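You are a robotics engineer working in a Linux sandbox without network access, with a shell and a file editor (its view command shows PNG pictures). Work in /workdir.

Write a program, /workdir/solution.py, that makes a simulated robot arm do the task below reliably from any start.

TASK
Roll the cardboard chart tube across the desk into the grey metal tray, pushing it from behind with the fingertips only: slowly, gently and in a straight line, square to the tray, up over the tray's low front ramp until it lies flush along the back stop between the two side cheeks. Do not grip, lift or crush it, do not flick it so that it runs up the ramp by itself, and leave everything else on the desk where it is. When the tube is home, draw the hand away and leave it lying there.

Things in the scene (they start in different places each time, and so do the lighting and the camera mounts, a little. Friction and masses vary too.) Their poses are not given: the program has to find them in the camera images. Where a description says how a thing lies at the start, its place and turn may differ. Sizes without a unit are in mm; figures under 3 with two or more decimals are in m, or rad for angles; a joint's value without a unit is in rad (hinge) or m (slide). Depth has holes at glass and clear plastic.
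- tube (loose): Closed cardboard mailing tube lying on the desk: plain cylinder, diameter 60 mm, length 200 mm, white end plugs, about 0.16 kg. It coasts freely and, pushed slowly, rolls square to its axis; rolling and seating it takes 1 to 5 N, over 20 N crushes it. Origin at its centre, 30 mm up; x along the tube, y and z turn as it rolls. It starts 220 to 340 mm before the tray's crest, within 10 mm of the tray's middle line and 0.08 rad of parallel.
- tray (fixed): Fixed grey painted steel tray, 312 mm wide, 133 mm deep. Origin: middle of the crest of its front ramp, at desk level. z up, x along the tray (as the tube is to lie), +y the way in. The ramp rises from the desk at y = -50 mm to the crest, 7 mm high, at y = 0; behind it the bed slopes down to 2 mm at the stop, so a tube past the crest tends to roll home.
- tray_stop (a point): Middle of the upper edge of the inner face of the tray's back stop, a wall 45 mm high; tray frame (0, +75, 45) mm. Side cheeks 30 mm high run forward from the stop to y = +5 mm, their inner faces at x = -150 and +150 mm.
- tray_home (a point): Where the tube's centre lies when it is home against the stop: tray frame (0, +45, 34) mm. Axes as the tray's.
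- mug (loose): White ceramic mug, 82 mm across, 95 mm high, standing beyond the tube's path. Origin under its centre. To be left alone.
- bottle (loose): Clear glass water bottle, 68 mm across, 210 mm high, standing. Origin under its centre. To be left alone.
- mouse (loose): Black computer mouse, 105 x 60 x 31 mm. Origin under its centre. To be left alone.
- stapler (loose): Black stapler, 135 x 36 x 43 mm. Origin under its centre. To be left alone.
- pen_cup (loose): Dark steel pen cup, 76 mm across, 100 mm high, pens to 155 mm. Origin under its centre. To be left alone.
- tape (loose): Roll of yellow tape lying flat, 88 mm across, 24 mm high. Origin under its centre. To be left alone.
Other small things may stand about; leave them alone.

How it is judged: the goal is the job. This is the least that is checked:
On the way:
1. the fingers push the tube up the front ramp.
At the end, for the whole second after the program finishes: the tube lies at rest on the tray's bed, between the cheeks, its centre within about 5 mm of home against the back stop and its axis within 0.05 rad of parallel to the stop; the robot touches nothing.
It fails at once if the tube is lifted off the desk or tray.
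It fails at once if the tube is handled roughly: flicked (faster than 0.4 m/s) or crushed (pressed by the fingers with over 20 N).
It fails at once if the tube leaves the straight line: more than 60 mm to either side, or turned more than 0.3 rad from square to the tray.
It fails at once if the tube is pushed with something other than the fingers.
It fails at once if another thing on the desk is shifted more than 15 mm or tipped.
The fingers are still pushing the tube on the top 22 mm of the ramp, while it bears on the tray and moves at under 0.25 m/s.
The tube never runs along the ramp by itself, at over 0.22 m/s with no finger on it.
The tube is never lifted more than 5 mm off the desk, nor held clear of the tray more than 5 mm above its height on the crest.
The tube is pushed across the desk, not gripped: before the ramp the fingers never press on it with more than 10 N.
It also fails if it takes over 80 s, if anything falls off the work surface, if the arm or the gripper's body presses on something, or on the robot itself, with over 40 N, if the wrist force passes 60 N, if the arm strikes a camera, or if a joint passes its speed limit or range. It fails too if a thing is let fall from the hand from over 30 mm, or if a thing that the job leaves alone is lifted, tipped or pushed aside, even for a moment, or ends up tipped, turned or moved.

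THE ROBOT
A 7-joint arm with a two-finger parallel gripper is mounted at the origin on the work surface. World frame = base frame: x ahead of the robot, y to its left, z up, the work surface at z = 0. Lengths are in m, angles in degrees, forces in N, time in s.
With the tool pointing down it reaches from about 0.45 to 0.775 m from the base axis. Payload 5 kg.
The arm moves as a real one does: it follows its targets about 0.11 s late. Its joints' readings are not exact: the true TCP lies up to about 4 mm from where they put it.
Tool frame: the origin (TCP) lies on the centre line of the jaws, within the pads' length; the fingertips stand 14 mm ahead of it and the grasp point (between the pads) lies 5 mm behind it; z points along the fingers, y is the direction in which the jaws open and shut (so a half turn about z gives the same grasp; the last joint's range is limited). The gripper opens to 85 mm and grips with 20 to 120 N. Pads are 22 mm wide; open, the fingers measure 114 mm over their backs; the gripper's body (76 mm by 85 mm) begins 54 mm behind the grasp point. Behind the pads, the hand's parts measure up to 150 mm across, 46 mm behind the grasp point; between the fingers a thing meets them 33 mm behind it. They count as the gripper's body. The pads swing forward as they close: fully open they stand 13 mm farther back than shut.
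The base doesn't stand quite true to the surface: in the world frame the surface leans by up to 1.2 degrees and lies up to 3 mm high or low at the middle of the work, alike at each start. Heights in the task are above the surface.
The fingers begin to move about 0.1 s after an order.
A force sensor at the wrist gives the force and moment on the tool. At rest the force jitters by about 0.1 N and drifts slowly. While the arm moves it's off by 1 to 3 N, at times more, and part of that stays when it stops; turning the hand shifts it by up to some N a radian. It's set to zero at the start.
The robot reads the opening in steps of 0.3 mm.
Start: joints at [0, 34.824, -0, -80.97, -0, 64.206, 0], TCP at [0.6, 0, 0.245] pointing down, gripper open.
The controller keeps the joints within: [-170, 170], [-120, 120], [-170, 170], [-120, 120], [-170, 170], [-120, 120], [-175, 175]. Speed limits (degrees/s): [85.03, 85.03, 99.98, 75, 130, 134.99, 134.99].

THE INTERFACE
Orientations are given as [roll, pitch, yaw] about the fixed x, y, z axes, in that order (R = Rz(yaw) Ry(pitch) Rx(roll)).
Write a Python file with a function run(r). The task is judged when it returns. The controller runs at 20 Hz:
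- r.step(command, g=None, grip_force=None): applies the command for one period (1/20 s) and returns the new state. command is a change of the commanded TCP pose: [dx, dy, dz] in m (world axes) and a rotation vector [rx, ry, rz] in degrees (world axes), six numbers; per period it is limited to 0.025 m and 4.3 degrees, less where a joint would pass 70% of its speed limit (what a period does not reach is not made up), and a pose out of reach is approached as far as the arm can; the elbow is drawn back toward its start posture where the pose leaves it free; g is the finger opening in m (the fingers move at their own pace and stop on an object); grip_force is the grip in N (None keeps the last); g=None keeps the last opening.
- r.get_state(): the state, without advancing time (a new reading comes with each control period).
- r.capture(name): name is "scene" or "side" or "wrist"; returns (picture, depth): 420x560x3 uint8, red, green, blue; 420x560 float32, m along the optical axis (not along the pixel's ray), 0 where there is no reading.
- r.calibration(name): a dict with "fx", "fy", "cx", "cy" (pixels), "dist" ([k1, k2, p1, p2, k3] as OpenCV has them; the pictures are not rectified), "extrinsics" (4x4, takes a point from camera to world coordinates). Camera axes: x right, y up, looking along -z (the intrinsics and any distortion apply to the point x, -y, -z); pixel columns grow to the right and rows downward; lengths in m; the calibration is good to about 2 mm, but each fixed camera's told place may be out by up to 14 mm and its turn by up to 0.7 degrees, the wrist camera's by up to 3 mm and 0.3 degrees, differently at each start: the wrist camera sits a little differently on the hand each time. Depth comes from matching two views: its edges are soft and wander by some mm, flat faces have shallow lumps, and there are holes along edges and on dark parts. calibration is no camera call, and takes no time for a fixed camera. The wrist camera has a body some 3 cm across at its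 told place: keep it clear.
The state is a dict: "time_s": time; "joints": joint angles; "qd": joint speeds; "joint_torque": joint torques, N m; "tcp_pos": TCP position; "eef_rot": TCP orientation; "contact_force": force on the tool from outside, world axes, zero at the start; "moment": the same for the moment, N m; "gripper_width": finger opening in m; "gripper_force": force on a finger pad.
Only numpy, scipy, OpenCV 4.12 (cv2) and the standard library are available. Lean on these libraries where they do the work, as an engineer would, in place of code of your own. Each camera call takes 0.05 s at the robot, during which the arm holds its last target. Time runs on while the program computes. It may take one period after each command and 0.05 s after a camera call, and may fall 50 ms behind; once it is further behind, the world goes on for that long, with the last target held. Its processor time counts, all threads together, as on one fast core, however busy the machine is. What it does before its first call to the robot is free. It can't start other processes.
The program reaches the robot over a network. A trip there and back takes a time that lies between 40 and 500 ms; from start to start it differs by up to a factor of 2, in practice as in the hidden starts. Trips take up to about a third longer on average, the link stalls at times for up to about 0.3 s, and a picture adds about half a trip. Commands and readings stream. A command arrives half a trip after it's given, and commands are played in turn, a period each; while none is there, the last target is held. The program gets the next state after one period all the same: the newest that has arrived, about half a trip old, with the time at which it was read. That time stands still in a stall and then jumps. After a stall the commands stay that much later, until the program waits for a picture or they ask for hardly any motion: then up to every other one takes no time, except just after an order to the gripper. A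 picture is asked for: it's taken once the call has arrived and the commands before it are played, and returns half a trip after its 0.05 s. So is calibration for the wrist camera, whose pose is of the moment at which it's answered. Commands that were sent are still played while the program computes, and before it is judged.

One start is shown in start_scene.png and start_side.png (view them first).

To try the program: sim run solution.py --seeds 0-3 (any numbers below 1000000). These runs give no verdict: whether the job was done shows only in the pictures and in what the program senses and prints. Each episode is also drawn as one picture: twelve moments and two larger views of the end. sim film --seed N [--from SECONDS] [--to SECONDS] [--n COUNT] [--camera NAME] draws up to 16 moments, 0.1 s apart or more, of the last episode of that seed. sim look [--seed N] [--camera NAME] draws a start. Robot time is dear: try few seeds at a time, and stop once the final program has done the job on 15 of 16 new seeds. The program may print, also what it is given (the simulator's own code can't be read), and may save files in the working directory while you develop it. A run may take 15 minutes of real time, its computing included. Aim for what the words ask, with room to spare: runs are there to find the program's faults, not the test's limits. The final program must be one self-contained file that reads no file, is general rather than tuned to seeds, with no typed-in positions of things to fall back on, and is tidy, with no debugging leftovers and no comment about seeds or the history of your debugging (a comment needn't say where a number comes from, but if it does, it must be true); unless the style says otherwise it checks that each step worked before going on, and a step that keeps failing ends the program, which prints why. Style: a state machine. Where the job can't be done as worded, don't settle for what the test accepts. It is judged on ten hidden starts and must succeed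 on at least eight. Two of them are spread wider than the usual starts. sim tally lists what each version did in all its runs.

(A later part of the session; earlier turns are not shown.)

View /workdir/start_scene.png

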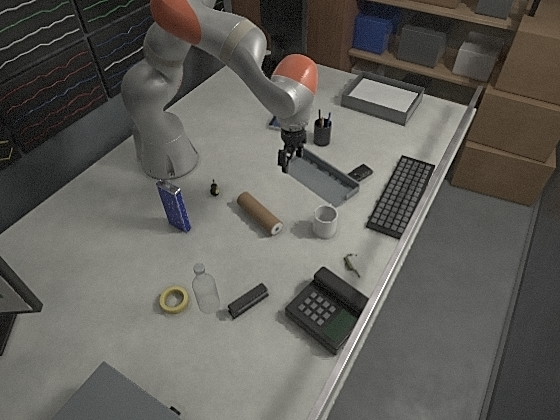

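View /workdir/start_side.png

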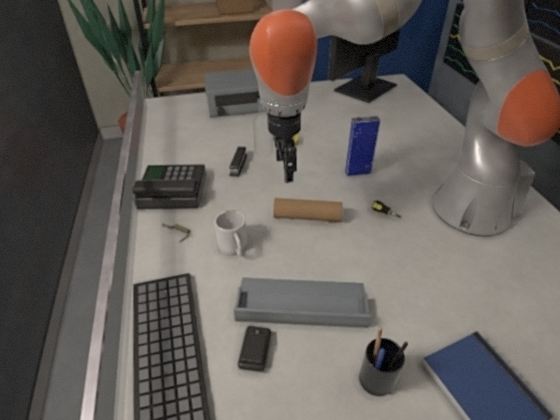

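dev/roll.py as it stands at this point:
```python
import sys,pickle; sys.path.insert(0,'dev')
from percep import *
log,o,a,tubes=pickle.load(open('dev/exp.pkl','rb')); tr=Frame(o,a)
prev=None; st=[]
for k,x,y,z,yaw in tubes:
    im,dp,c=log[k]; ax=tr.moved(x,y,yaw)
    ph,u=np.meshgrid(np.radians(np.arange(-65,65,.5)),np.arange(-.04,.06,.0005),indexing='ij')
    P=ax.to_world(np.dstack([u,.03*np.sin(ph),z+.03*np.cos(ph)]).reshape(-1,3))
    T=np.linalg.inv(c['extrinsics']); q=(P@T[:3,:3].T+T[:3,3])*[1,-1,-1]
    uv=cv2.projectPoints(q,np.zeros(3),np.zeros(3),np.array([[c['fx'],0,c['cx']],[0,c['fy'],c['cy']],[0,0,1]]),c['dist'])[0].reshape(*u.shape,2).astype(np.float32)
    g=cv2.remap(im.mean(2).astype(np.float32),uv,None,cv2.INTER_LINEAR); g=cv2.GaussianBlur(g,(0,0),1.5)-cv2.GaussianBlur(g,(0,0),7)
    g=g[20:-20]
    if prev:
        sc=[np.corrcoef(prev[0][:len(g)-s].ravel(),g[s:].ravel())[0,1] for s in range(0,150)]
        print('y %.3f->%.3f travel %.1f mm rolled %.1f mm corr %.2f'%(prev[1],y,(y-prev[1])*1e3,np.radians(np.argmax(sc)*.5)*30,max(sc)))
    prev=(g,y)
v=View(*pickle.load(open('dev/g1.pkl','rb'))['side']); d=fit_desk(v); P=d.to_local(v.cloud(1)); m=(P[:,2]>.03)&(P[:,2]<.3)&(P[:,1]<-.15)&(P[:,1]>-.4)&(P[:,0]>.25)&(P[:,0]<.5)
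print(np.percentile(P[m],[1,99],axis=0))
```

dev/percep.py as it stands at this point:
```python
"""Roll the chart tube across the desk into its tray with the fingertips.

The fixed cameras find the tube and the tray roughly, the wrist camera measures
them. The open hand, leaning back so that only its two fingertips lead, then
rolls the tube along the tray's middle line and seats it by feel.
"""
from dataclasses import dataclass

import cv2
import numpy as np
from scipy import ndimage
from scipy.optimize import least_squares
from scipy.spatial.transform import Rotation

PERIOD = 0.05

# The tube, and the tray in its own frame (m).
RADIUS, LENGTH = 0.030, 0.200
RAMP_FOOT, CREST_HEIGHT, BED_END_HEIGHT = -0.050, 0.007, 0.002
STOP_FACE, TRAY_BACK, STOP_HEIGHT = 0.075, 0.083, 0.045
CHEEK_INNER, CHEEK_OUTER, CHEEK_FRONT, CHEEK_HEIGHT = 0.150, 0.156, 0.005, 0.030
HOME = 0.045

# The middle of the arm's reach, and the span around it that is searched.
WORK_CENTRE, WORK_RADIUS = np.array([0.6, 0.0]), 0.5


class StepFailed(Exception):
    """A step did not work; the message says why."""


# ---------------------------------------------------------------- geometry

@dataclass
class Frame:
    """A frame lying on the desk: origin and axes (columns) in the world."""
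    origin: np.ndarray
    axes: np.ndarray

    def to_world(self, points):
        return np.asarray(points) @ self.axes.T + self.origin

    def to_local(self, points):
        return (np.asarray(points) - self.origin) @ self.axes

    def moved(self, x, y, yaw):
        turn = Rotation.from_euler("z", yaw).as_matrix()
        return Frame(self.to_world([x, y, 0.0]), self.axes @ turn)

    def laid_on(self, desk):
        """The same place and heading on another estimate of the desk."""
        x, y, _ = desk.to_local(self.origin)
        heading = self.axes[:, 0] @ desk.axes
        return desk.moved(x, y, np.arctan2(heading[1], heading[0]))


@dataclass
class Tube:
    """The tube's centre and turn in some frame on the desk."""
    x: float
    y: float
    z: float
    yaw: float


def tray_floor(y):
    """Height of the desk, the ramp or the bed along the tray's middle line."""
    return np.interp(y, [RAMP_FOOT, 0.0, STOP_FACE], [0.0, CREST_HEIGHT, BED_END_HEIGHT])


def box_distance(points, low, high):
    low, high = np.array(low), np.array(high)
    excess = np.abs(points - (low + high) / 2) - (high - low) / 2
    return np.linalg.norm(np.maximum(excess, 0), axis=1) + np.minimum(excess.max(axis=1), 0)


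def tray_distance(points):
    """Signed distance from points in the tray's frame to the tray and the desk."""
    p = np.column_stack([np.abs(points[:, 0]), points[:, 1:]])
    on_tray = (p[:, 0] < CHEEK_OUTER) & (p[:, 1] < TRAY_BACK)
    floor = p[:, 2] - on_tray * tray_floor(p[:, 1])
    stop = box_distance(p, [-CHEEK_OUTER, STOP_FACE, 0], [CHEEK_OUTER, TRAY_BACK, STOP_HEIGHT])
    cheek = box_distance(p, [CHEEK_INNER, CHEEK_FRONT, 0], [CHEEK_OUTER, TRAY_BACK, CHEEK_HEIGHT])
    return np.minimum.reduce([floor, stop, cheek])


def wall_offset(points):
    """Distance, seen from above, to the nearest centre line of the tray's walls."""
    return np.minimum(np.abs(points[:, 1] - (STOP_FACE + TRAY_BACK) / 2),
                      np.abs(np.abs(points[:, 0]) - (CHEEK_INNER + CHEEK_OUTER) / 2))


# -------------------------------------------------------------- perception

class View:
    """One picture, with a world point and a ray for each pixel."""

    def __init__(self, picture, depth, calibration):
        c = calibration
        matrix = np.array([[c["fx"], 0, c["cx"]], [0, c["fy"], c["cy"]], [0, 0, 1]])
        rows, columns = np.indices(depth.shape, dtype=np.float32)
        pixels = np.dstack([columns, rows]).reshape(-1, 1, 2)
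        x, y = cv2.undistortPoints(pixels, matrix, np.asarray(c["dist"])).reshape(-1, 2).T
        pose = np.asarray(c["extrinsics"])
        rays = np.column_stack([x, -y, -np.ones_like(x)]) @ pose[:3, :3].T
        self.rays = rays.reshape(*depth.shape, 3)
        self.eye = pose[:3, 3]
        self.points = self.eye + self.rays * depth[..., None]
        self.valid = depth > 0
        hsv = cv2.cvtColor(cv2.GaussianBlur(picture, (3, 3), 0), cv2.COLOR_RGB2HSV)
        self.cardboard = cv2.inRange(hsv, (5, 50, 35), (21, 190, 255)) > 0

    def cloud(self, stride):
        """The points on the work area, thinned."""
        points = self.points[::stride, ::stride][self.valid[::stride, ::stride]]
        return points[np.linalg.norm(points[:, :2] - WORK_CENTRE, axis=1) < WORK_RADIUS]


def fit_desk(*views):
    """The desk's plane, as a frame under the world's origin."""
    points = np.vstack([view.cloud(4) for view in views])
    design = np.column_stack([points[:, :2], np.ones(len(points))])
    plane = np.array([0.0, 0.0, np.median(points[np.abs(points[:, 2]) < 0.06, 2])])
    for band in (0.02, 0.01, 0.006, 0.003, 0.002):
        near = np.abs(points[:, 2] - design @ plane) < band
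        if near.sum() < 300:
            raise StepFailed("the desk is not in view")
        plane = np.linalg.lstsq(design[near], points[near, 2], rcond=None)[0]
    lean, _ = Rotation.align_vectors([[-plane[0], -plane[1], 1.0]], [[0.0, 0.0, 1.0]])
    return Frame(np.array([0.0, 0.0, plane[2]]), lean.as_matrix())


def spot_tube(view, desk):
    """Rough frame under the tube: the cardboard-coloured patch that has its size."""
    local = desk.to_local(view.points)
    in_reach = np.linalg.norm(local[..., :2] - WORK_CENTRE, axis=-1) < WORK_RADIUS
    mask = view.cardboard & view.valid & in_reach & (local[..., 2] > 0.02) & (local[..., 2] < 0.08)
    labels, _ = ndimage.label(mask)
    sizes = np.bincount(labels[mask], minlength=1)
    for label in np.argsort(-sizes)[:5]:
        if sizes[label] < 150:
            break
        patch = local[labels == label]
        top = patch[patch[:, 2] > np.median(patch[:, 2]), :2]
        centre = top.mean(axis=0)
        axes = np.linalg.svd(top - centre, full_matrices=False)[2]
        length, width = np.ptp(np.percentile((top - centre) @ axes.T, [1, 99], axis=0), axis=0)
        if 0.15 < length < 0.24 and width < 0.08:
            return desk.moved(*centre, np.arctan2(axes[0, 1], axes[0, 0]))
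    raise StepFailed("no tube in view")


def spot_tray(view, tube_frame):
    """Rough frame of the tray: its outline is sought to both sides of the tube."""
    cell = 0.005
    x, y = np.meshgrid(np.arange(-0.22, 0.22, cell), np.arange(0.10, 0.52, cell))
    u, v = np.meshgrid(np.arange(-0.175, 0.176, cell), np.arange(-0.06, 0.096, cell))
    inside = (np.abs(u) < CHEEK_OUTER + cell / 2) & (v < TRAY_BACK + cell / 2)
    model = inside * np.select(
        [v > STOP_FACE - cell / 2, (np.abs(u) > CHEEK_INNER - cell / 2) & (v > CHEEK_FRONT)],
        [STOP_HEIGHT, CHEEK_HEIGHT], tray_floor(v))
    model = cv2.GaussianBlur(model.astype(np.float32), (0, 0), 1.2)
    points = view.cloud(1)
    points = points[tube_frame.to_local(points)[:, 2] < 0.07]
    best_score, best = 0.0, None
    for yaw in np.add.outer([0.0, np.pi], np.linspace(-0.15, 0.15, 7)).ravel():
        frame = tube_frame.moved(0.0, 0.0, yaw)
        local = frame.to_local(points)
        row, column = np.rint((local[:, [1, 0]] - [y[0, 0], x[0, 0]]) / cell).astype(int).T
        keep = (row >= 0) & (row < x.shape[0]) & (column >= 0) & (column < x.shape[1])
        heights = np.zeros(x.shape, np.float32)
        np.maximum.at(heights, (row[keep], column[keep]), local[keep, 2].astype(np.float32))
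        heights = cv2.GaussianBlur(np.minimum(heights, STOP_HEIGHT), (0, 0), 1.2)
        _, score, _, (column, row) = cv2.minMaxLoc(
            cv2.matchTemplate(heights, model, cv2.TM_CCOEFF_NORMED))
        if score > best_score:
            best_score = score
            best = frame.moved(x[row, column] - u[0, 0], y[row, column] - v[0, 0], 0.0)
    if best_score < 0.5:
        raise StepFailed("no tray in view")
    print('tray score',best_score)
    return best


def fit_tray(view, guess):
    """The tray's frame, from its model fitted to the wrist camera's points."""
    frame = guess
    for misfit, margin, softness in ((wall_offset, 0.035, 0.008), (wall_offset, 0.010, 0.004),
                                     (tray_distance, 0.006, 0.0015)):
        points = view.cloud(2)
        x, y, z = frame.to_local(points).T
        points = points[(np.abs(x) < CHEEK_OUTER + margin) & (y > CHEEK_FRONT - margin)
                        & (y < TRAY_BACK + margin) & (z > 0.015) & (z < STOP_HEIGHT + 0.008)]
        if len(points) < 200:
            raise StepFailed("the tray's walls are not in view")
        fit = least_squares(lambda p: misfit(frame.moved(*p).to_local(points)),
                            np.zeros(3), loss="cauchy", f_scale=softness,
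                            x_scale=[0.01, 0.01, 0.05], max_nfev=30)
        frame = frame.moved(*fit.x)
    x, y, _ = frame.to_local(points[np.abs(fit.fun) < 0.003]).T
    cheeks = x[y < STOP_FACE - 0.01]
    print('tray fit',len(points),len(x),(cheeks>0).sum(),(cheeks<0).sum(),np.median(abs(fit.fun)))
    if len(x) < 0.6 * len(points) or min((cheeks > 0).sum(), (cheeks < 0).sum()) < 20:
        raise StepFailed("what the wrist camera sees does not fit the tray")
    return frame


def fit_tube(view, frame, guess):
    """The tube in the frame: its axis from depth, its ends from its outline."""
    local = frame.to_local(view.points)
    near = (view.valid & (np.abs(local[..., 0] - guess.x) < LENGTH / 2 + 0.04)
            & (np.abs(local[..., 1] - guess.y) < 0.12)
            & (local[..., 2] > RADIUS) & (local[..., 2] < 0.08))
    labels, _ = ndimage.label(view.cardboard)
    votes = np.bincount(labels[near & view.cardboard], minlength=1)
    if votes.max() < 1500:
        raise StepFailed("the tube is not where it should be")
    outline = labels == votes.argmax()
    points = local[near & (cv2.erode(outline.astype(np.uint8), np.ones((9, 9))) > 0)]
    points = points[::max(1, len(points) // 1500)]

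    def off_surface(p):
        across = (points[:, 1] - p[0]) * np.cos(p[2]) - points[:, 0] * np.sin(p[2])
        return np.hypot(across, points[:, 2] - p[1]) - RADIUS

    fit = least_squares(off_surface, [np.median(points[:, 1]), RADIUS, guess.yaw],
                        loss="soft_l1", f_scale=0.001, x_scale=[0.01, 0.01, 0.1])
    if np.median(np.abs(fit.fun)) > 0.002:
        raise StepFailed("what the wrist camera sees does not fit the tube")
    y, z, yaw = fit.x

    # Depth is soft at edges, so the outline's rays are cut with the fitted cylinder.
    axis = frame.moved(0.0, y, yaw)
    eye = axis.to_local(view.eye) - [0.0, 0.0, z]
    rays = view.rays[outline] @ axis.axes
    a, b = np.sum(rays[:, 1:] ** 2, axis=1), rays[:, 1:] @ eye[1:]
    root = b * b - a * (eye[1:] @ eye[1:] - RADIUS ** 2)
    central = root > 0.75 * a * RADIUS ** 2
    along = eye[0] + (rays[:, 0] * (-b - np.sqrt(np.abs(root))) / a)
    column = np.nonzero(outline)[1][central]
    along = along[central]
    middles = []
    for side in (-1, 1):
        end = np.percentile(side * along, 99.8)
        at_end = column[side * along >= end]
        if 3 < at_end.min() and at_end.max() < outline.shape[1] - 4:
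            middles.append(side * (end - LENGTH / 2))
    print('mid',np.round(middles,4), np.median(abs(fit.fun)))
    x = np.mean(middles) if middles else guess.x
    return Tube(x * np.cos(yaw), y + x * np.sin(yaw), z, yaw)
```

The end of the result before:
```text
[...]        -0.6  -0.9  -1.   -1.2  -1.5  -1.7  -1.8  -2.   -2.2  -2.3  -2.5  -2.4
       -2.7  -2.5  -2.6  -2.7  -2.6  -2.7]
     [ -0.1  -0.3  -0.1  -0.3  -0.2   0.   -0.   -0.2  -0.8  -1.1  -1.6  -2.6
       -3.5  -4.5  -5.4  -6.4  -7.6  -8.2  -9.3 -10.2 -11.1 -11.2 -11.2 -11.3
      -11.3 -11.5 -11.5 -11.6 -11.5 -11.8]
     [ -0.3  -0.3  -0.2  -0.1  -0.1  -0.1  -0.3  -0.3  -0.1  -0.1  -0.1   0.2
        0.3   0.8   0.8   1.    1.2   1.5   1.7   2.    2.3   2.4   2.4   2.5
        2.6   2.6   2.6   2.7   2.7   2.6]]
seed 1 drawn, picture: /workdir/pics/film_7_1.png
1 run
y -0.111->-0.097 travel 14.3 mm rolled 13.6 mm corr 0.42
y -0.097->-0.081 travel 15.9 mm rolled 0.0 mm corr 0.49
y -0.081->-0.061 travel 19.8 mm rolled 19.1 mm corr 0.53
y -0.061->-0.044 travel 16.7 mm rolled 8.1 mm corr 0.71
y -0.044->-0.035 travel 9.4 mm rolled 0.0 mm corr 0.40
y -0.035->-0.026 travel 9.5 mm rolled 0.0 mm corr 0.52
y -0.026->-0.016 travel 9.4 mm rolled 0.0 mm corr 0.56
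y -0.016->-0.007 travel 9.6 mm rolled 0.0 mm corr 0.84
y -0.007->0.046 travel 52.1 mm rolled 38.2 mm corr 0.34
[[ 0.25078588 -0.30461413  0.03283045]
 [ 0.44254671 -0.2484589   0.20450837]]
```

```bash
cd /workdir; python3 - <<'E'
s=open('dev/roll.py').read()
s=s[:s.index("    if prev:")]+'''    st.append((g,y))
m=np.mean([g for g,y in st],0)
for (g0,y0),(g,y) in zip(st,st[1:]):
    sc=np.array([np.corrcoef((g0-m)[:len(g)-s].ravel(),(g-m)[s:].ravel())[0,1] for s in range(0,150)])
    e=min(149,int(np.degrees((y-y0)/.03)*2))
    print('y %.3f->%.3f travel %.1f mm rolled %.1f mm corr %.2f | at 0: %.2f at full roll %.2f'%(y0,y,(y-y0)*1e3,np.radians(np.argmax(sc)*.5)*30,max(sc),sc[0],sc[e-3:e+4].max()))
cv2.imwrite('pics/d.png',np.hstack([np.clip(128+(g-m)*40,0,255) for g,y in st]).astype(np.uint8))
'''
open('dev/roll.py','w').write(s)
E
python3 dev/roll.py
```

```text
y -0.111->-0.097 travel 14.3 mm rolled 13.6 mm corr 0.49 | at 0: -0.32 at full roll 0.49
y -0.097->-0.081 travel 15.9 mm rolled 15.2 mm corr 0.61 | at 0: 0.24 at full roll 0.61
y -0.081->-0.061 travel 19.8 mm rolled 5.2 mm corr 0.60 | at 0: -0.19 at full roll 0.59
y -0.061->-0.044 travel 16.7 mm rolled 8.4 mm corr 0.74 | at 0: 0.45 at full roll 0.42
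y -0.044->-0.035 travel 9.4 mm rolled 5.8 mm corr 0.46 | at 0: 0.26 at full roll -0.18
y -0.035->-0.026 travel 9.5 mm rolled 5.5 mm corr 0.38 | at 0: 0.25 at full roll -0.16
y -0.026->-0.016 travel 9.4 mm rolled 5.8 mm corr 0.47 | at 0: 0.26 at full roll -0.22
y -0.016->-0.007 travel 9.6 mm rolled 0.0 mm corr 0.76 | at 0: 0.76 at full roll -0.09
y -0.007->0.046 travel 52.1 mm rolled 38.2 mm corr 0.39 | at 0: -0.23 at full roll 0.39
```

```bash
cd /workdir; python3 - <<'E'
s=open('dev/percep.py').read()
import re
s=re.sub(r"    print\(.*\n","",s)
a=s.index('"""Roll'); b=s.index('from dataclasses')
s='''"""Roll the chart tube across the desk into its tray with the fingertips.

A fixed camera finds the tube and the tray roughly; the wrist camera measures
them. The open hand, leaning back so that only its two fingertips lead, then
pushes the tube along the tray's middle line, looking at it between pushes.

The pads are grippy, so the height of the push decides what the tube does:
pushed well below its axis it rolls and keeps its heading; pushed level with
its axis it skids, and turns until it lies against both fingertips. A short
skid therefore aims it, and the rest of the desk is crossed rolling.
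"""
'''+s[b:]
s=s.replace("from dataclasses import dataclass\n","from collections import Counter\nfrom dataclasses import dataclass\nfrom enum import Enum, auto\n")
s=s.replace('''

class StepFailed''','''
# The front edge of the open fingertips in the tool frame, and the wrist
# camera's offset to the side of the hand (m).
TIP_IN_TOOL = np.array([0.011, 0.0, 0.001])
CAMERA_OFFSET = 0.018
LEANS = (22.0, 15.0, 8.0, 0.0)          # degrees, in order of preference

# Places of the fingertips' front edge (m).
ROLL_HEIGHT, AIM_HEIGHT, SEAT_HEIGHT, LOOK_HEIGHT = 0.018, 0.032, 0.028, 0.180
STANDOFF = 0.012                        # gap to the tube before a push

# The tube's way, in the tray's frame (m, rad).
BEFORE_RAMP, PAST_CREST = -0.070, 0.028
LONGEST_LEG = 0.150
MAX_HEADING, HEADING_TOLERANCE, MAX_AIMS = 0.04, 0.015, 3
LANE_HALF_WIDTH, LANE_YAW = 0.045, 0.2
HOME_TOLERANCE, HOME_YAW, CENTRE_TOLERANCE = 0.003, 0.02, 0.005

# Speeds (m/s, degrees/s) and forces (N).
TRAVEL_SPEED, NEAR_SPEED, PUSH_SPEED, AIM_SPEED, SEAT_SPEED = 0.15, 0.04, 0.025, 0.012, 0.0008
TURN_SPEED = 40.0
BLOCKED_FORCE, SEATED_FORCE = 6.0, 2.5

MAX_FAILURES, DEADLINE = 3, 72.0


class StepFailed''',1)
a=s.index("    # Depth is soft at edges")
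s=s[:a]+'''    # Depth is soft at edges, so the ends are found where the rays through each
    # row's first and last tube pixel meet the fitted cylinder.
    axis = frame.moved(0.0, y, yaw)
    eye = axis.to_local(view.eye) - [0.0, 0.0, z]
    rows = np.flatnonzero(outline.any(axis=1))
    last = outline.shape[1] - 1
    middles = []
    for columns in (outline[rows].argmax(axis=1), last - outline[rows, ::-1].argmax(axis=1)):
        rays = view.rays[rows, columns] @ axis.axes
        a, b = np.sum(rays[:, 1:] ** 2, axis=1), rays[:, 1:] @ eye[1:]
        root = b * b - a * (eye[1:] @ eye[1:] - RADIUS ** 2)
        along = eye[0] + rays[:, 0] * (-b - np.sqrt(np.abs(root))) / a
        usable = (root > 0.25 * a * RADIUS ** 2) & (columns > 2) & (columns < last - 2)
        if usable.sum() >= 20:
            end = np.median(along[usable])
            middles.append(end - np.copysign(LENGTH / 2, end - guess.x))
    x = np.mean(middles) if middles else guess.x
    return Tube(x * np.cos(yaw), y + x * np.sin(yaw), z, yaw)


def lane_is_clear(view, tray, tube):
    """Whether the desk is bare where the fingers come down and the tube will roll."""
    x, y, z = np.moveaxis(tray.to_local(view.points), -1, 0)
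    behind = (np.abs(x - tube.x) < 0.06) & (y > tube.y - 0.075) & (y < tube.y - 0.05)
    ahead = (np.abs(x - tube.x) < 0.09) & (y > tube.y + 0.05) & (y < RAMP_FOOT)
    raised = view.valid & (behind | ahead) & (z > 0.010) & (z < 0.12)
    return not ndimage.binary_erosion(raised, iterations=4).any()


# ------------------------------------------------------------------ motion

class Arm:
    """Straight, force-guarded moves of the fingertips' front edge."""

    def __init__(self, robot):
        self.robot = robot
        self.state = robot.get_state()
        self.tip, self.turn = self.measured_pose()

    def measured_pose(self):
        turn = Rotation.from_euler("xyz", self.state["eef_rot"], degrees=True)
        return self.state["tcp_pos"] + turn.apply(TIP_IN_TOOL), turn

    def command(self, tip, turn):
        shift = (tip - turn.apply(TIP_IN_TOOL)) - (self.tip - self.turn.apply(TIP_IN_TOOL))
        spin = (turn * self.turn.inv()).as_rotvec(degrees=True)
        self.state = self.robot.step(np.concatenate([shift, spin]))
        self.tip, self.turn = tip, turn

    def wait(self, seconds):
        """Hold still; returns the mean force over that time."""
        forces = []
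        for _ in range(round(seconds / PERIOD)):
            self.command(self.tip, self.turn)
            forces.append(self.state["contact_force"])
        return np.mean(forces, axis=0)

    def glide(self, tip, turn, speed, force_limit=np.inf):
        """Move with soft start and stop; returns False if a force cut the move short."""
        start_tip, start_turn = self.tip, self.turn
        spin = (turn * start_turn.inv()).as_rotvec()
        duration = max(np.linalg.norm(tip - start_tip) / speed,
                       np.degrees(np.linalg.norm(spin)) / TURN_SPEED)
        pace = np.convolve(np.ones(int(duration / PERIOD) + 1), np.ones(8))
        rest_force = self.wait(0.15)
        for share in np.cumsum(pace) / pace.sum():
            self.command(start_tip + share * (tip - start_tip),
                         Rotation.from_rotvec(share * spin) * start_turn)
            if np.linalg.norm(self.state["contact_force"] - rest_force) > force_limit:
                return False
        return True

    def settle(self):
        """Wait until the readings show the hand at its target."""
        for _ in range(round(2.5 / PERIOD)):
            self.wait(PERIOD)
            tip, turn = self.measured_pose()
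            if np.linalg.norm(tip - self.tip) < 0.002 and (turn * self.turn.inv()).magnitude() < 0.01:
                return
        self.tip, self.turn = tip, turn
        raise StepFailed("the arm did not reach its target")

    def look(self, camera):
        self.settle()
        picture, depth = self.robot.capture(camera)
        return View(picture, depth, self.robot.calibration(camera))


# ----------------------------------------------------------- state machine

class State(Enum):
    SURVEY = auto()
    MEASURE_TRAY = auto()
    MEASURE_TUBE = auto()
    DESCEND = auto()
    CHECK = auto()
    AIM = auto()
    ROLL = auto()
    CLIMB = auto()
    SEAT = auto()
    WITHDRAW = auto()
    VERIFY = auto()
    DONE = auto()


class Job:
    """One method for each state; each returns the next state or raises StepFailed."""

    def __init__(self, robot):
        self.arm = Arm(robot)
        self.failures = Counter()
        self.tray = None            # Frame
        self.tube = None            # Tube, in the tray's frame
        self.tray_view = None
        self.clutter = None         # world points of tall things on the desk
        self.lean = LEANS[0]
        self.aims = 0
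        self.hand_is_low = False

    def run(self):
        state = State.SURVEY
        while state is not State.DONE:
            time = self.arm.state["time_s"]
            if time > DEADLINE and state not in (State.WITHDRAW, State.VERIFY):
                return self.give_up(f"out of time before {state.name}")
            try:
                state = getattr(self, state.name.lower())()
            except StepFailed as why:
                print(f"{state.name} failed: {why}")
                self.failures[state] += 1
                if self.failures[state] >= MAX_FAILURES:
                    return self.give_up(f"{state.name} keeps failing: {why}")
                state = State.SURVEY if state in (State.SURVEY, State.MEASURE_TRAY) else State.MEASURE_TUBE

    def give_up(self, why):
        print(f"Stopped, the job is not done: {why}")
        self.raise_hand()

    # States

    def survey(self):
        """Find the tube and the tray roughly; a repeat uses the other fixed camera."""
        view = self.arm.look(("side", "scene")[sum(self.failures.values()) % 2])
        desk = fit_desk(view)
        tube_frame = spot_tube(view, desk)
        self.tray = spot_tray(view, tube_frame)
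        x, y, _ = self.tray.to_local(tube_frame.origin)
        self.tube = Tube(x, y, RADIUS, 0.0)
        points = view.cloud(1)
        heights = desk.to_local(points)[:, 2]
        self.clutter = points[(heights > 0.08) & (heights < 0.22)]
        return State.MEASURE_TRAY

    def measure_tray(self):
        self.tray_view = self.look_from_above(0.0, 0.0)
        tube_centre = self.tray.to_world([self.tube.x, self.tube.y, 0.0])
        self.tray = fit_tray(self.tray_view, self.tray.laid_on(fit_desk(self.tray_view)))
        self.tube.x, self.tube.y, _ = self.tray.to_local(tube_centre)
        return State.MEASURE_TUBE

    def measure_tube(self):
        self.raise_hand()
        self.choose_lean()
        view = self.look_from_above(self.tube.x, self.tube.y - 0.05)
        self.tray = self.tray.laid_on(fit_desk(view, self.tray_view))
        self.see_tube(view)
        if not lane_is_clear(view, self.tray, self.tube):
            raise StepFailed("something lies in the tube's way")
        return State.DESCEND

    def descend(self):
        """Lower the fingers behind the tube."""
        behind = self.tube.y - RADIUS - STANDOFF
        self.hand_is_low = True
        self.move(self.tube.x, behind - 0.010, 0.06, self.tube.yaw, TRAVEL_SPEED)
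        self.move(self.tube.x, behind, AIM_HEIGHT, self.tube.yaw, NEAR_SPEED)
        return self.next_push()

    def check(self):
        """See what the last push did."""
        expected = self.tube.y
        self.see_tube(self.arm.look("wrist"))
        if self.tube.y < expected - 0.015:
            raise StepFailed("the tube did not move with the fingers")
        return self.next_push()

    def aim(self):
        """Skid the tube a few millimetres, which turns it to the hand's heading."""
        self.aims += 1
        heading = self.heading()
        skid = LENGTH / 2 * abs(heading - self.tube.yaw) + 0.005
        self.take_stance(AIM_HEIGHT, heading)
        self.push(self.tube.x, self.tube.y + skid, AIM_HEIGHT, heading, AIM_SPEED)
        return State.CHECK

    def roll(self):
        """Roll the tube one leg of the way to the ramp."""
        remaining = BEFORE_RAMP - self.tube.y
        leg = remaining / np.ceil(remaining / LONGEST_LEG)
        heading = self.heading()
        self.choose_lean()
        self.take_stance(ROLL_HEIGHT, heading)
        self.push(self.tube.x - leg * np.tan(self.tube.yaw), self.tube.y + leg,
                  ROLL_HEIGHT, heading, PUSH_SPEED)
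        return State.CHECK

    def climb(self):
        """Push the tube up the ramp and over the crest without a pause."""
        self.take_stance(ROLL_HEIGHT, 0.0)
        foot = self.tube.x, self.tube.y - RADIUS - STANDOFF
        try:
            self.push(0.0, PAST_CREST, ROLL_HEIGHT, 0.0, PUSH_SPEED)
        except StepFailed:
            # The tube rests on the fingers: let it down the ramp slowly.
            self.arm.glide(*self.hand_pose(*foot, ROLL_HEIGHT, 0.0), PUSH_SPEED)
            raise
        self.arm.wait(1.0)
        return State.CHECK

    def seat(self):
        """Creep after a tube that has stopped short, until the stop is felt."""
        self.take_stance(SEAT_HEIGHT, 0.0)
        self.push(self.tube.x, HOME - 0.005, SEAT_HEIGHT, 0.0, AIM_SPEED)
        self.arm.settle()
        goal = self.hand_pose(self.tube.x, HOME - RADIUS + 0.005, SEAT_HEIGHT, 0.0)
        if self.arm.glide(*goal, SEAT_SPEED, SEATED_FORCE):
            raise StepFailed("the stop was not felt")
        return State.WITHDRAW

    def withdraw(self):
        self.raise_hand()
        return State.VERIFY

    def verify(self):
        self.see_tube(self.look_from_above(0.0, 0.0))
        if not self.tube_is_home():
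            raise StepFailed("the tube does not lie against the stop")
        if abs(self.tube.x) > CENTRE_TOLERANCE:
            print(f"The tube lies against the stop, but {1000 * self.tube.x:+.0f} mm off centre.")
        else:
            print("The tube is home.")
        return State.DONE

    # Decisions

    def next_push(self):
        if self.tube.y > 0.0:
            return State.WITHDRAW if self.tube_is_home() else State.SEAT
        if self.tube.y > BEFORE_RAMP - 0.020:
            return State.CLIMB
        if abs(self.heading() - self.tube.yaw) > HEADING_TOLERANCE and self.aims < MAX_AIMS:
            return State.AIM
        if abs(self.tube.x - (RAMP_FOOT - self.tube.y) * np.tan(self.tube.yaw)) > LANE_HALF_WIDTH:
            raise StepFailed("the tube cannot be aimed between the cheeks")
        return State.ROLL

    def heading(self):
        """The turn at which the tube rolls straight to the middle of the ramp."""
        return np.clip(np.arctan2(self.tube.x, RAMP_FOOT / 2 - self.tube.y), -MAX_HEADING, MAX_HEADING)

    def tube_is_home(self):
        return abs(self.tube.y - HOME) < HOME_TOLERANCE and abs(self.tube.yaw) < HOME_YAW

    def choose_lean(self):
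        """Lean the hand back as far as tall things behind the tube allow."""
        points = self.tray.to_local(self.clutter) - [self.tube.x, self.tube.y - 0.06, ROLL_HEIGHT]
        points = points[points[:, 1] < 0.0]
        for self.lean in LEANS:
            up_the_hand = np.array([0.0, -np.sin(np.radians(self.lean)), np.cos(np.radians(self.lean))])
            if np.sum(np.linalg.norm(np.cross(points, up_the_hand), axis=1) < 0.095) < 20:
                return

    def see_tube(self, view):
        tube = self.tube = fit_tube(view, self.tray, self.tube)
        print(f"{self.arm.state['time_s']:5.1f} s: tube at x {1000 * tube.x:+.1f} mm, "
              f"y {1000 * tube.y:+.1f} mm, turned {tube.yaw:+.3f} rad")
        if abs(tube.x) > LANE_HALF_WIDTH or abs(tube.yaw) > LANE_YAW:
            raise StepFailed("the tube is out of line with the tray")

    # Moves, in the tray's frame; heights are above the desk or tray under the fingertips

    def hand_pose(self, x, y, height, yaw):
        turn = Rotation.from_euler("xyz", [180.0, -self.lean, 90.0 + np.degrees(yaw)], degrees=True)
        return (self.tray.to_world([x, y, height + tray_floor(y)]),
                Rotation.from_matrix(self.tray.axes) * turn)

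    def move(self, x, y, height, yaw, speed):
        if not self.arm.glide(*self.hand_pose(x, y, height, yaw), speed, BLOCKED_FORCE):
            self.arm.glide(*self.arm.measured_pose(), NEAR_SPEED)
            raise StepFailed("the hand met resistance")

    def look_from_above(self, x, y):
        self.arm.glide(*self.hand_pose(x + CAMERA_OFFSET, y, LOOK_HEIGHT, 0.0), TRAVEL_SPEED)
        return self.arm.look("wrist")

    def take_stance(self, height, yaw):
        """Put the fingertips just clear of the tube, at the height of the coming push."""
        self.move(self.tube.x, self.tube.y - RADIUS - STANDOFF, height, yaw, NEAR_SPEED)

    def push(self, x, y, height, yaw, speed):
        """Push the tube's centre to (x, y)."""
        self.move(x, y - RADIUS, height, yaw, speed)
        self.tube.x, self.tube.y = x, y

    def raise_hand(self):
        """Draw the fingers back from the tube, then up."""
        if self.hand_is_low:
            x, y, z = self.tray.to_local(self.arm.tip)
            self.arm.glide(self.tray.to_world([x, y - 0.015, z + 0.005]), self.arm.turn, NEAR_SPEED)
            self.arm.glide(self.tray.to_world([x, y - 0.020, LOOK_HEIGHT]), self.arm.turn, TRAVEL_SPEED)
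            self.hand_is_low = False


def run(r):
    Job(r).run()
'''
open('solution.py','w').write(s)
E
sim run solution.py --seeds 2-5
```

```text
seed 2: ran (47.14 s, 0.25 s of it while the program computed)
  peaks (forces smoothed over 0.04 s; joint_speed as a share of its limit): {'wrist_N': 1.79, 'joint_speed': 0.27}
  printed:
      8.2 s: tube at x +0.7 mm, y -252.6 mm, turned -0.072 rad
     15.6 s: tube at x -2.4 mm, y -243.4 mm, turned -0.001 rad
     22.9 s: tube at x -2.4 mm, y -161.6 mm, turned -0.004 rad
     30.4 s: tube at x -2.0 mm, y -74.7 mm, turned -0.007 rad
     39.0 s: tube at x +0.5 mm, y +44.9 mm, turned -0.001 rad
     44.2 s: tube at x +1.4 mm, y +44.9 mm, turned -0.002 rad
    The tube is home.
seed 3: ran (44.95 s, 0.17 s of it while the program computed)
  peaks (forces smoothed over 0.04 s; joint_speed as a share of its limit): {'wrist_N': 2.67, 'joint_speed': 0.29}
  printed:
      8.1 s: tube at x -10.4 mm, y -287.7 mm, turned -0.054 rad
     18.2 s: tube at x -5.3 mm, y -180.6 mm, turned -0.051 rad
     22.4 s: tube at x -5.4 mm, y -176.2 mm, turned -0.033 rad
     30.0 s: tube at x -1.5 mm, y -72.4 mm, turned -0.035 rad
     38.0 s: tube at x -0.3 mm, y +45.1 mm, turned -0.000 rad
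     42.5 s: tube at x +0.8 mm, y +44.8 mm, turned -0.001 rad
    The tube is home.
seed 4: ran (46.93 s, 0.25 s of it while the program computed)
  peaks (forces smoothed over 0.04 s; joint_speed as a share of its limit): {'wrist_N': 1.95, 'joint_speed': 0.29}
  printed:
      8.3 s: tube at x -1.5 mm, y -295.1 mm, turned -0.054 rad
     15.4 s: tube at x -3.3 mm, y -285.2 mm, turned -0.003 rad
     23.3 s: tube at x -3.0 mm, y -180.0 mm, turned -0.007 rad
     31.2 s: tube at x -2.3 mm, y -72.3 mm, turned -0.011 rad
     39.3 s: tube at x +2.0 mm, y +45.1 mm, turned -0.002 rad
     44.2 s: tube at x +2.6 mm, y +44.8 mm, turned -0.003 rad
    The tube is home.
seed 5: ran (47.94 s, 0.27 s of it while the program computed)
  peaks (forces smoothed over 0.04 s; joint_speed as a share of its limit): {'wrist_N': 1.63, 'joint_speed': 0.28}
  printed:
      8.7 s: tube at x -8.9 mm, y -293.7 mm, turned -0.069 rad
     15.9 s: tube at x -11.1 mm, y -284.4 mm, turned -0.036 rad
     23.9 s: tube at x -6.9 mm, y -177.1 mm, turned -0.041 rad
     31.9 s: tube at x -1.8 mm, y -70.0 mm, turned -0.043 rad
     40.0 s: tube at x -0.2 mm, y +45.3 mm, turned +0.004 rad
     45.1 s: tube at x +1.7 mm, y +45.2 mm, turned +0.004 rad
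    The tube is home.
seed 2 drawn, picture: /workdir/pics/film_11_2.png
seed 3 drawn, picture: /workdir/pics/film_11_3.png
seed 4 drawn, picture: /workdir/pics/film_11_4.png
seed 5 drawn, picture: /workdir/pics/film_11_5.png
4 run
```

View /workdir/pics/film_11_5.png

```bash
cd /workdir; sim film --seed 5 --from 33.5 --to 38.5 --n 16 --camera wrist
```

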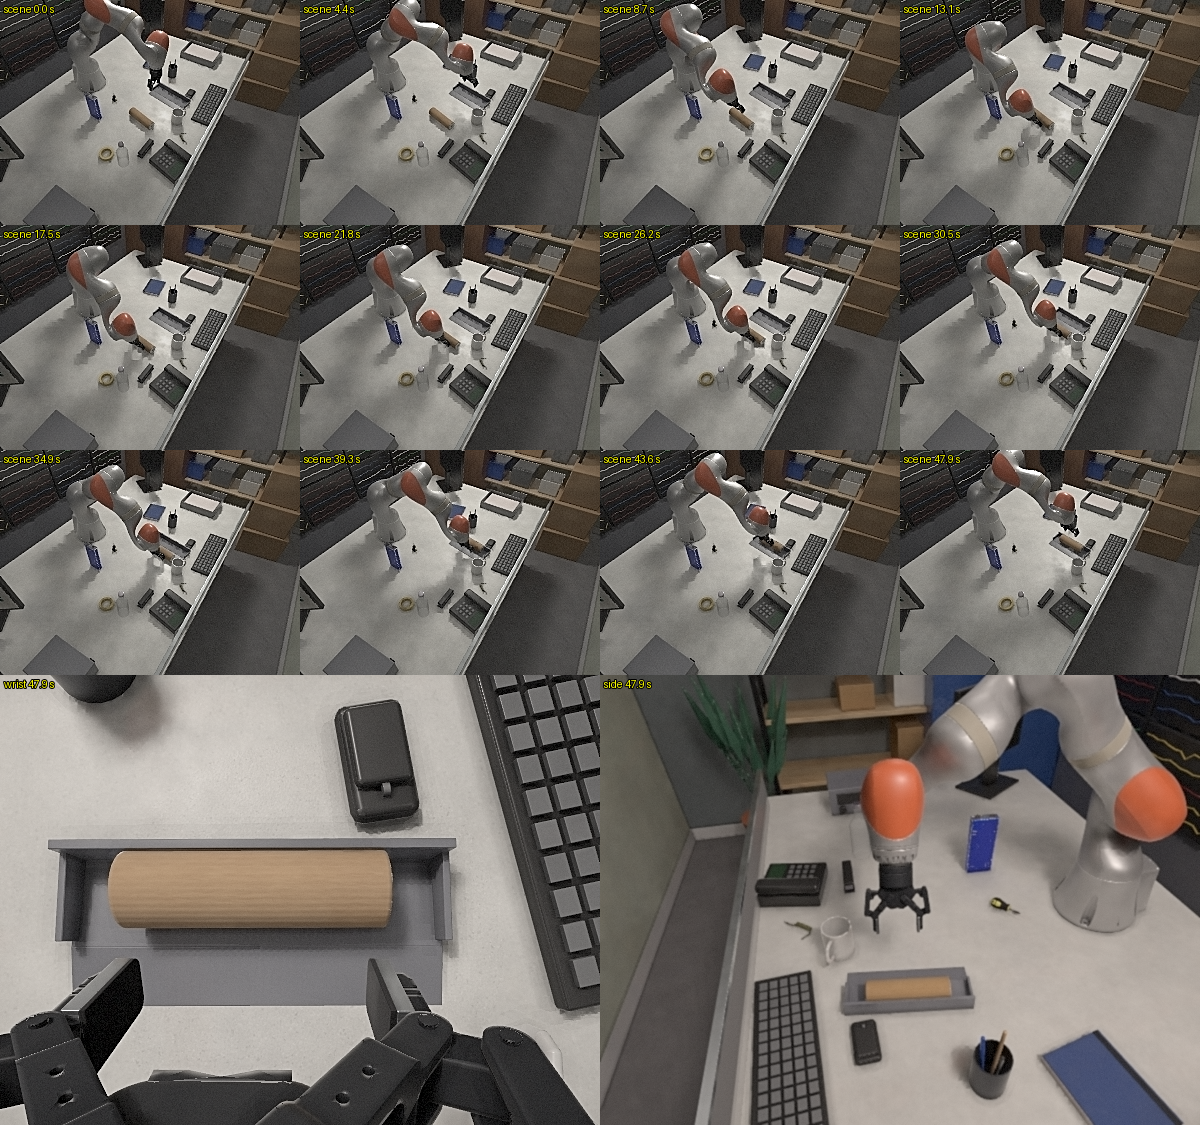

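```text
picture: /workdir/pics/part_0_5.png
```

View /workdir/pics/part_0_5.png

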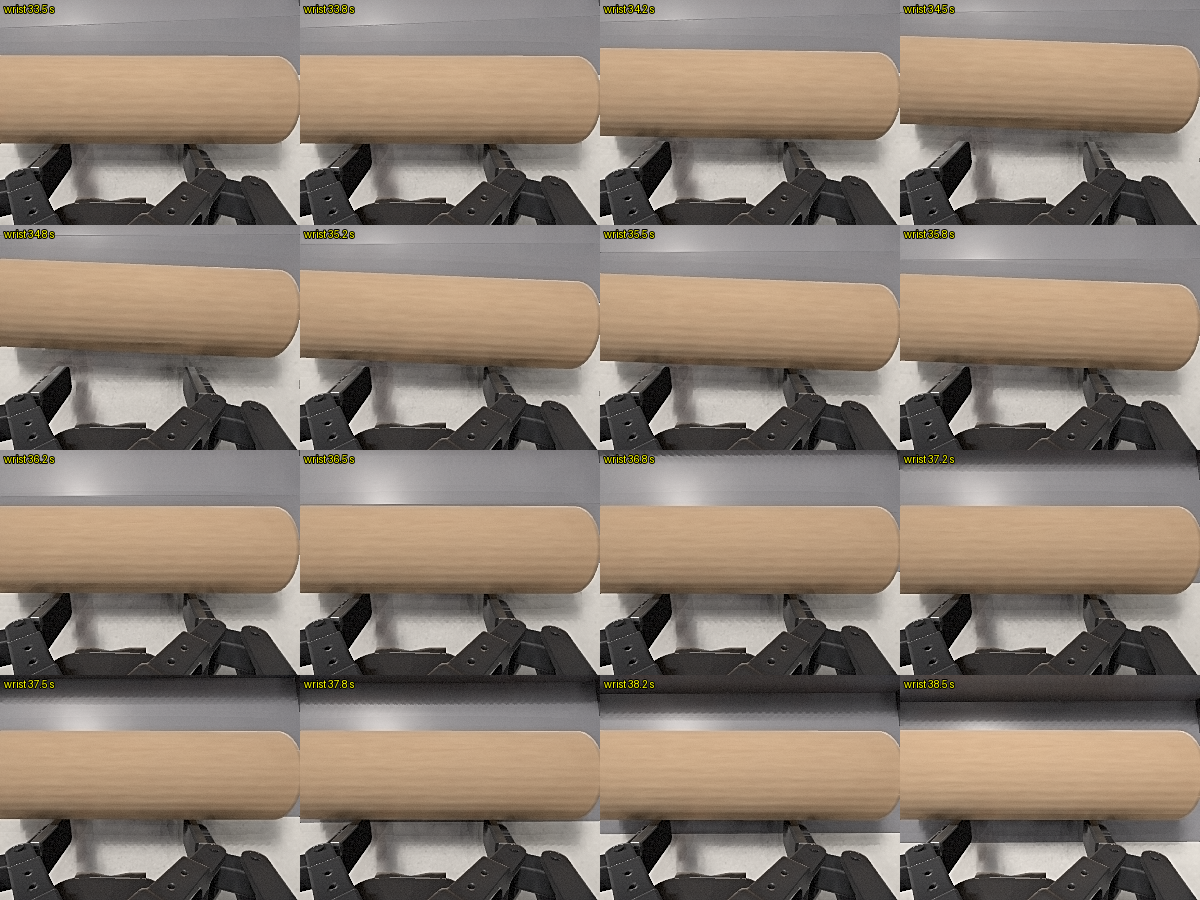

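```bash
cd /workdir; python3 - <<'E'
s=open('solution.py').read()
a=s.index("        for self.lean in LEANS:"); b=s.index("    def see_tube")
s=s[:a]+'''        for lean in LEANS:
            up_the_hand = np.array([0.0, -np.sin(np.radians(lean)), np.cos(np.radians(lean))])
            if np.sum(np.linalg.norm(np.cross(points, up_the_hand), axis=1) < HAND_CLEARANCE) < 20:
                break
        if lean != self.lean:
            print(f"The room behind the tube allows a lean of {lean:.0f} degrees.")
        self.lean = lean

'''+s[b:]
s=s.replace("in order of preference\n","in order of preference\nHAND_CLEARANCE = 0.095                  # kept free around the hand's axis (m)\n")
s=s.replace("HOME - RADIUS + 0.005","HOME - RADIUS + 0.007")
s=s.replace('''        print(f"{self.arm.state['time_s']:5.1f} s: tube at x {1000 * tube.x:+.1f} mm, "
              f"y {1000 * tube.y:+.1f} mm, turned {tube.yaw:+.3f} rad")''','''        print(f"Tube at x {1000 * tube.x:+.1f} mm, y {1000 * tube.y:+.1f} mm, turned {tube.yaw:+.3f} rad")''')
open('solution.py','w').write(s)
open('dev/a.py','w').write(s+'''
LEANS=(0.0,)
class J(Job):
    n=0
    def next_push(self):
        st=super().next_push()
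        if st is State.WITHDRAW and not self.n: self.n=1; st=State.SEAT
        print(st,self.arm.state['time_s']); return st
def run(r): J(r).run()
''')
open('dev/b.py','w').write(s+'''
class J(Job):
    n=0
    def survey(self):
        if not self.failures: raise StepFailed('injected')
        return super().survey()
    def push(self,x,y,*a):
        if y>0 and not self.n:
            self.n=1; self.move(x,-.02-RADIUS,*a); raise StepFailed('injected block')
        super().push(x,y,*a)
def run(r): J(r).run()
''')
E
sim run dev/a.py --seeds 6; sim run dev/b.py --seeds 0
```

```text
seed 6: ran (54.24 s, 0.35 s of it while the program computed)
  peaks (forces smoothed over 0.04 s; joint_speed as a share of its limit): {'wrist_N': 5.7, 'joint_speed': 0.19}
  printed:
    Tube at x +7.1 mm, y -264.1 mm, turned -0.026 rad
    State.AIM 11.5417
    Tube at x +4.8 mm, y -255.0 mm, turned +0.030 rad
    State.ROLL 14.8333
    Tube at x +2.1 mm, y -162.7 mm, turned +0.023 rad
    State.ROLL 21.9583
    Tube at x -0.1 mm, y -70.2 mm, turned +0.018 rad
    State.CLIMB 28.7583
    Tube at x +0.0 mm, y +45.3 mm, turned -0.001 rad
    State.SEAT 36.6417
    Tube at x +1.9 mm, y +44.8 mm, turned +0.004 rad
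    The tube is home.
seed 6 drawn, picture: /workdir/pics/film_12_6.png
1 run
seed 0: ran (61.28 s, 0.24 s of it while the program computed)
  peaks (forces smoothed over 0.04 s; joint_speed as a share of its limit): {'wrist_N': 1.56, 'joint_speed': 0.25}
  printed:
    SURVEY failed: injected
    Tube at x +4.6 mm, y -296.6 mm, turned -0.031 rad
    Tube at x +3.2 mm, y -290.3 mm, turned +0.016 rad
    Tube at x +1.5 mm, y -184.3 mm, turned +0.014 rad
    Tube at x -0.1 mm, y -74.4 mm, turned +0.011 rad
    CLIMB failed: injected block
    Tube at x +2.3 mm, y -55.9 mm, turned +0.001 rad
    Tube at x +1.1 mm, y +45.5 mm, turned -0.005 rad
    Tube at x +1.8 mm, y +45.1 mm, turned -0.003 rad
    The tube is home.
seed 0 drawn, picture: /workdir/pics/film_13_0.png
1 run
```

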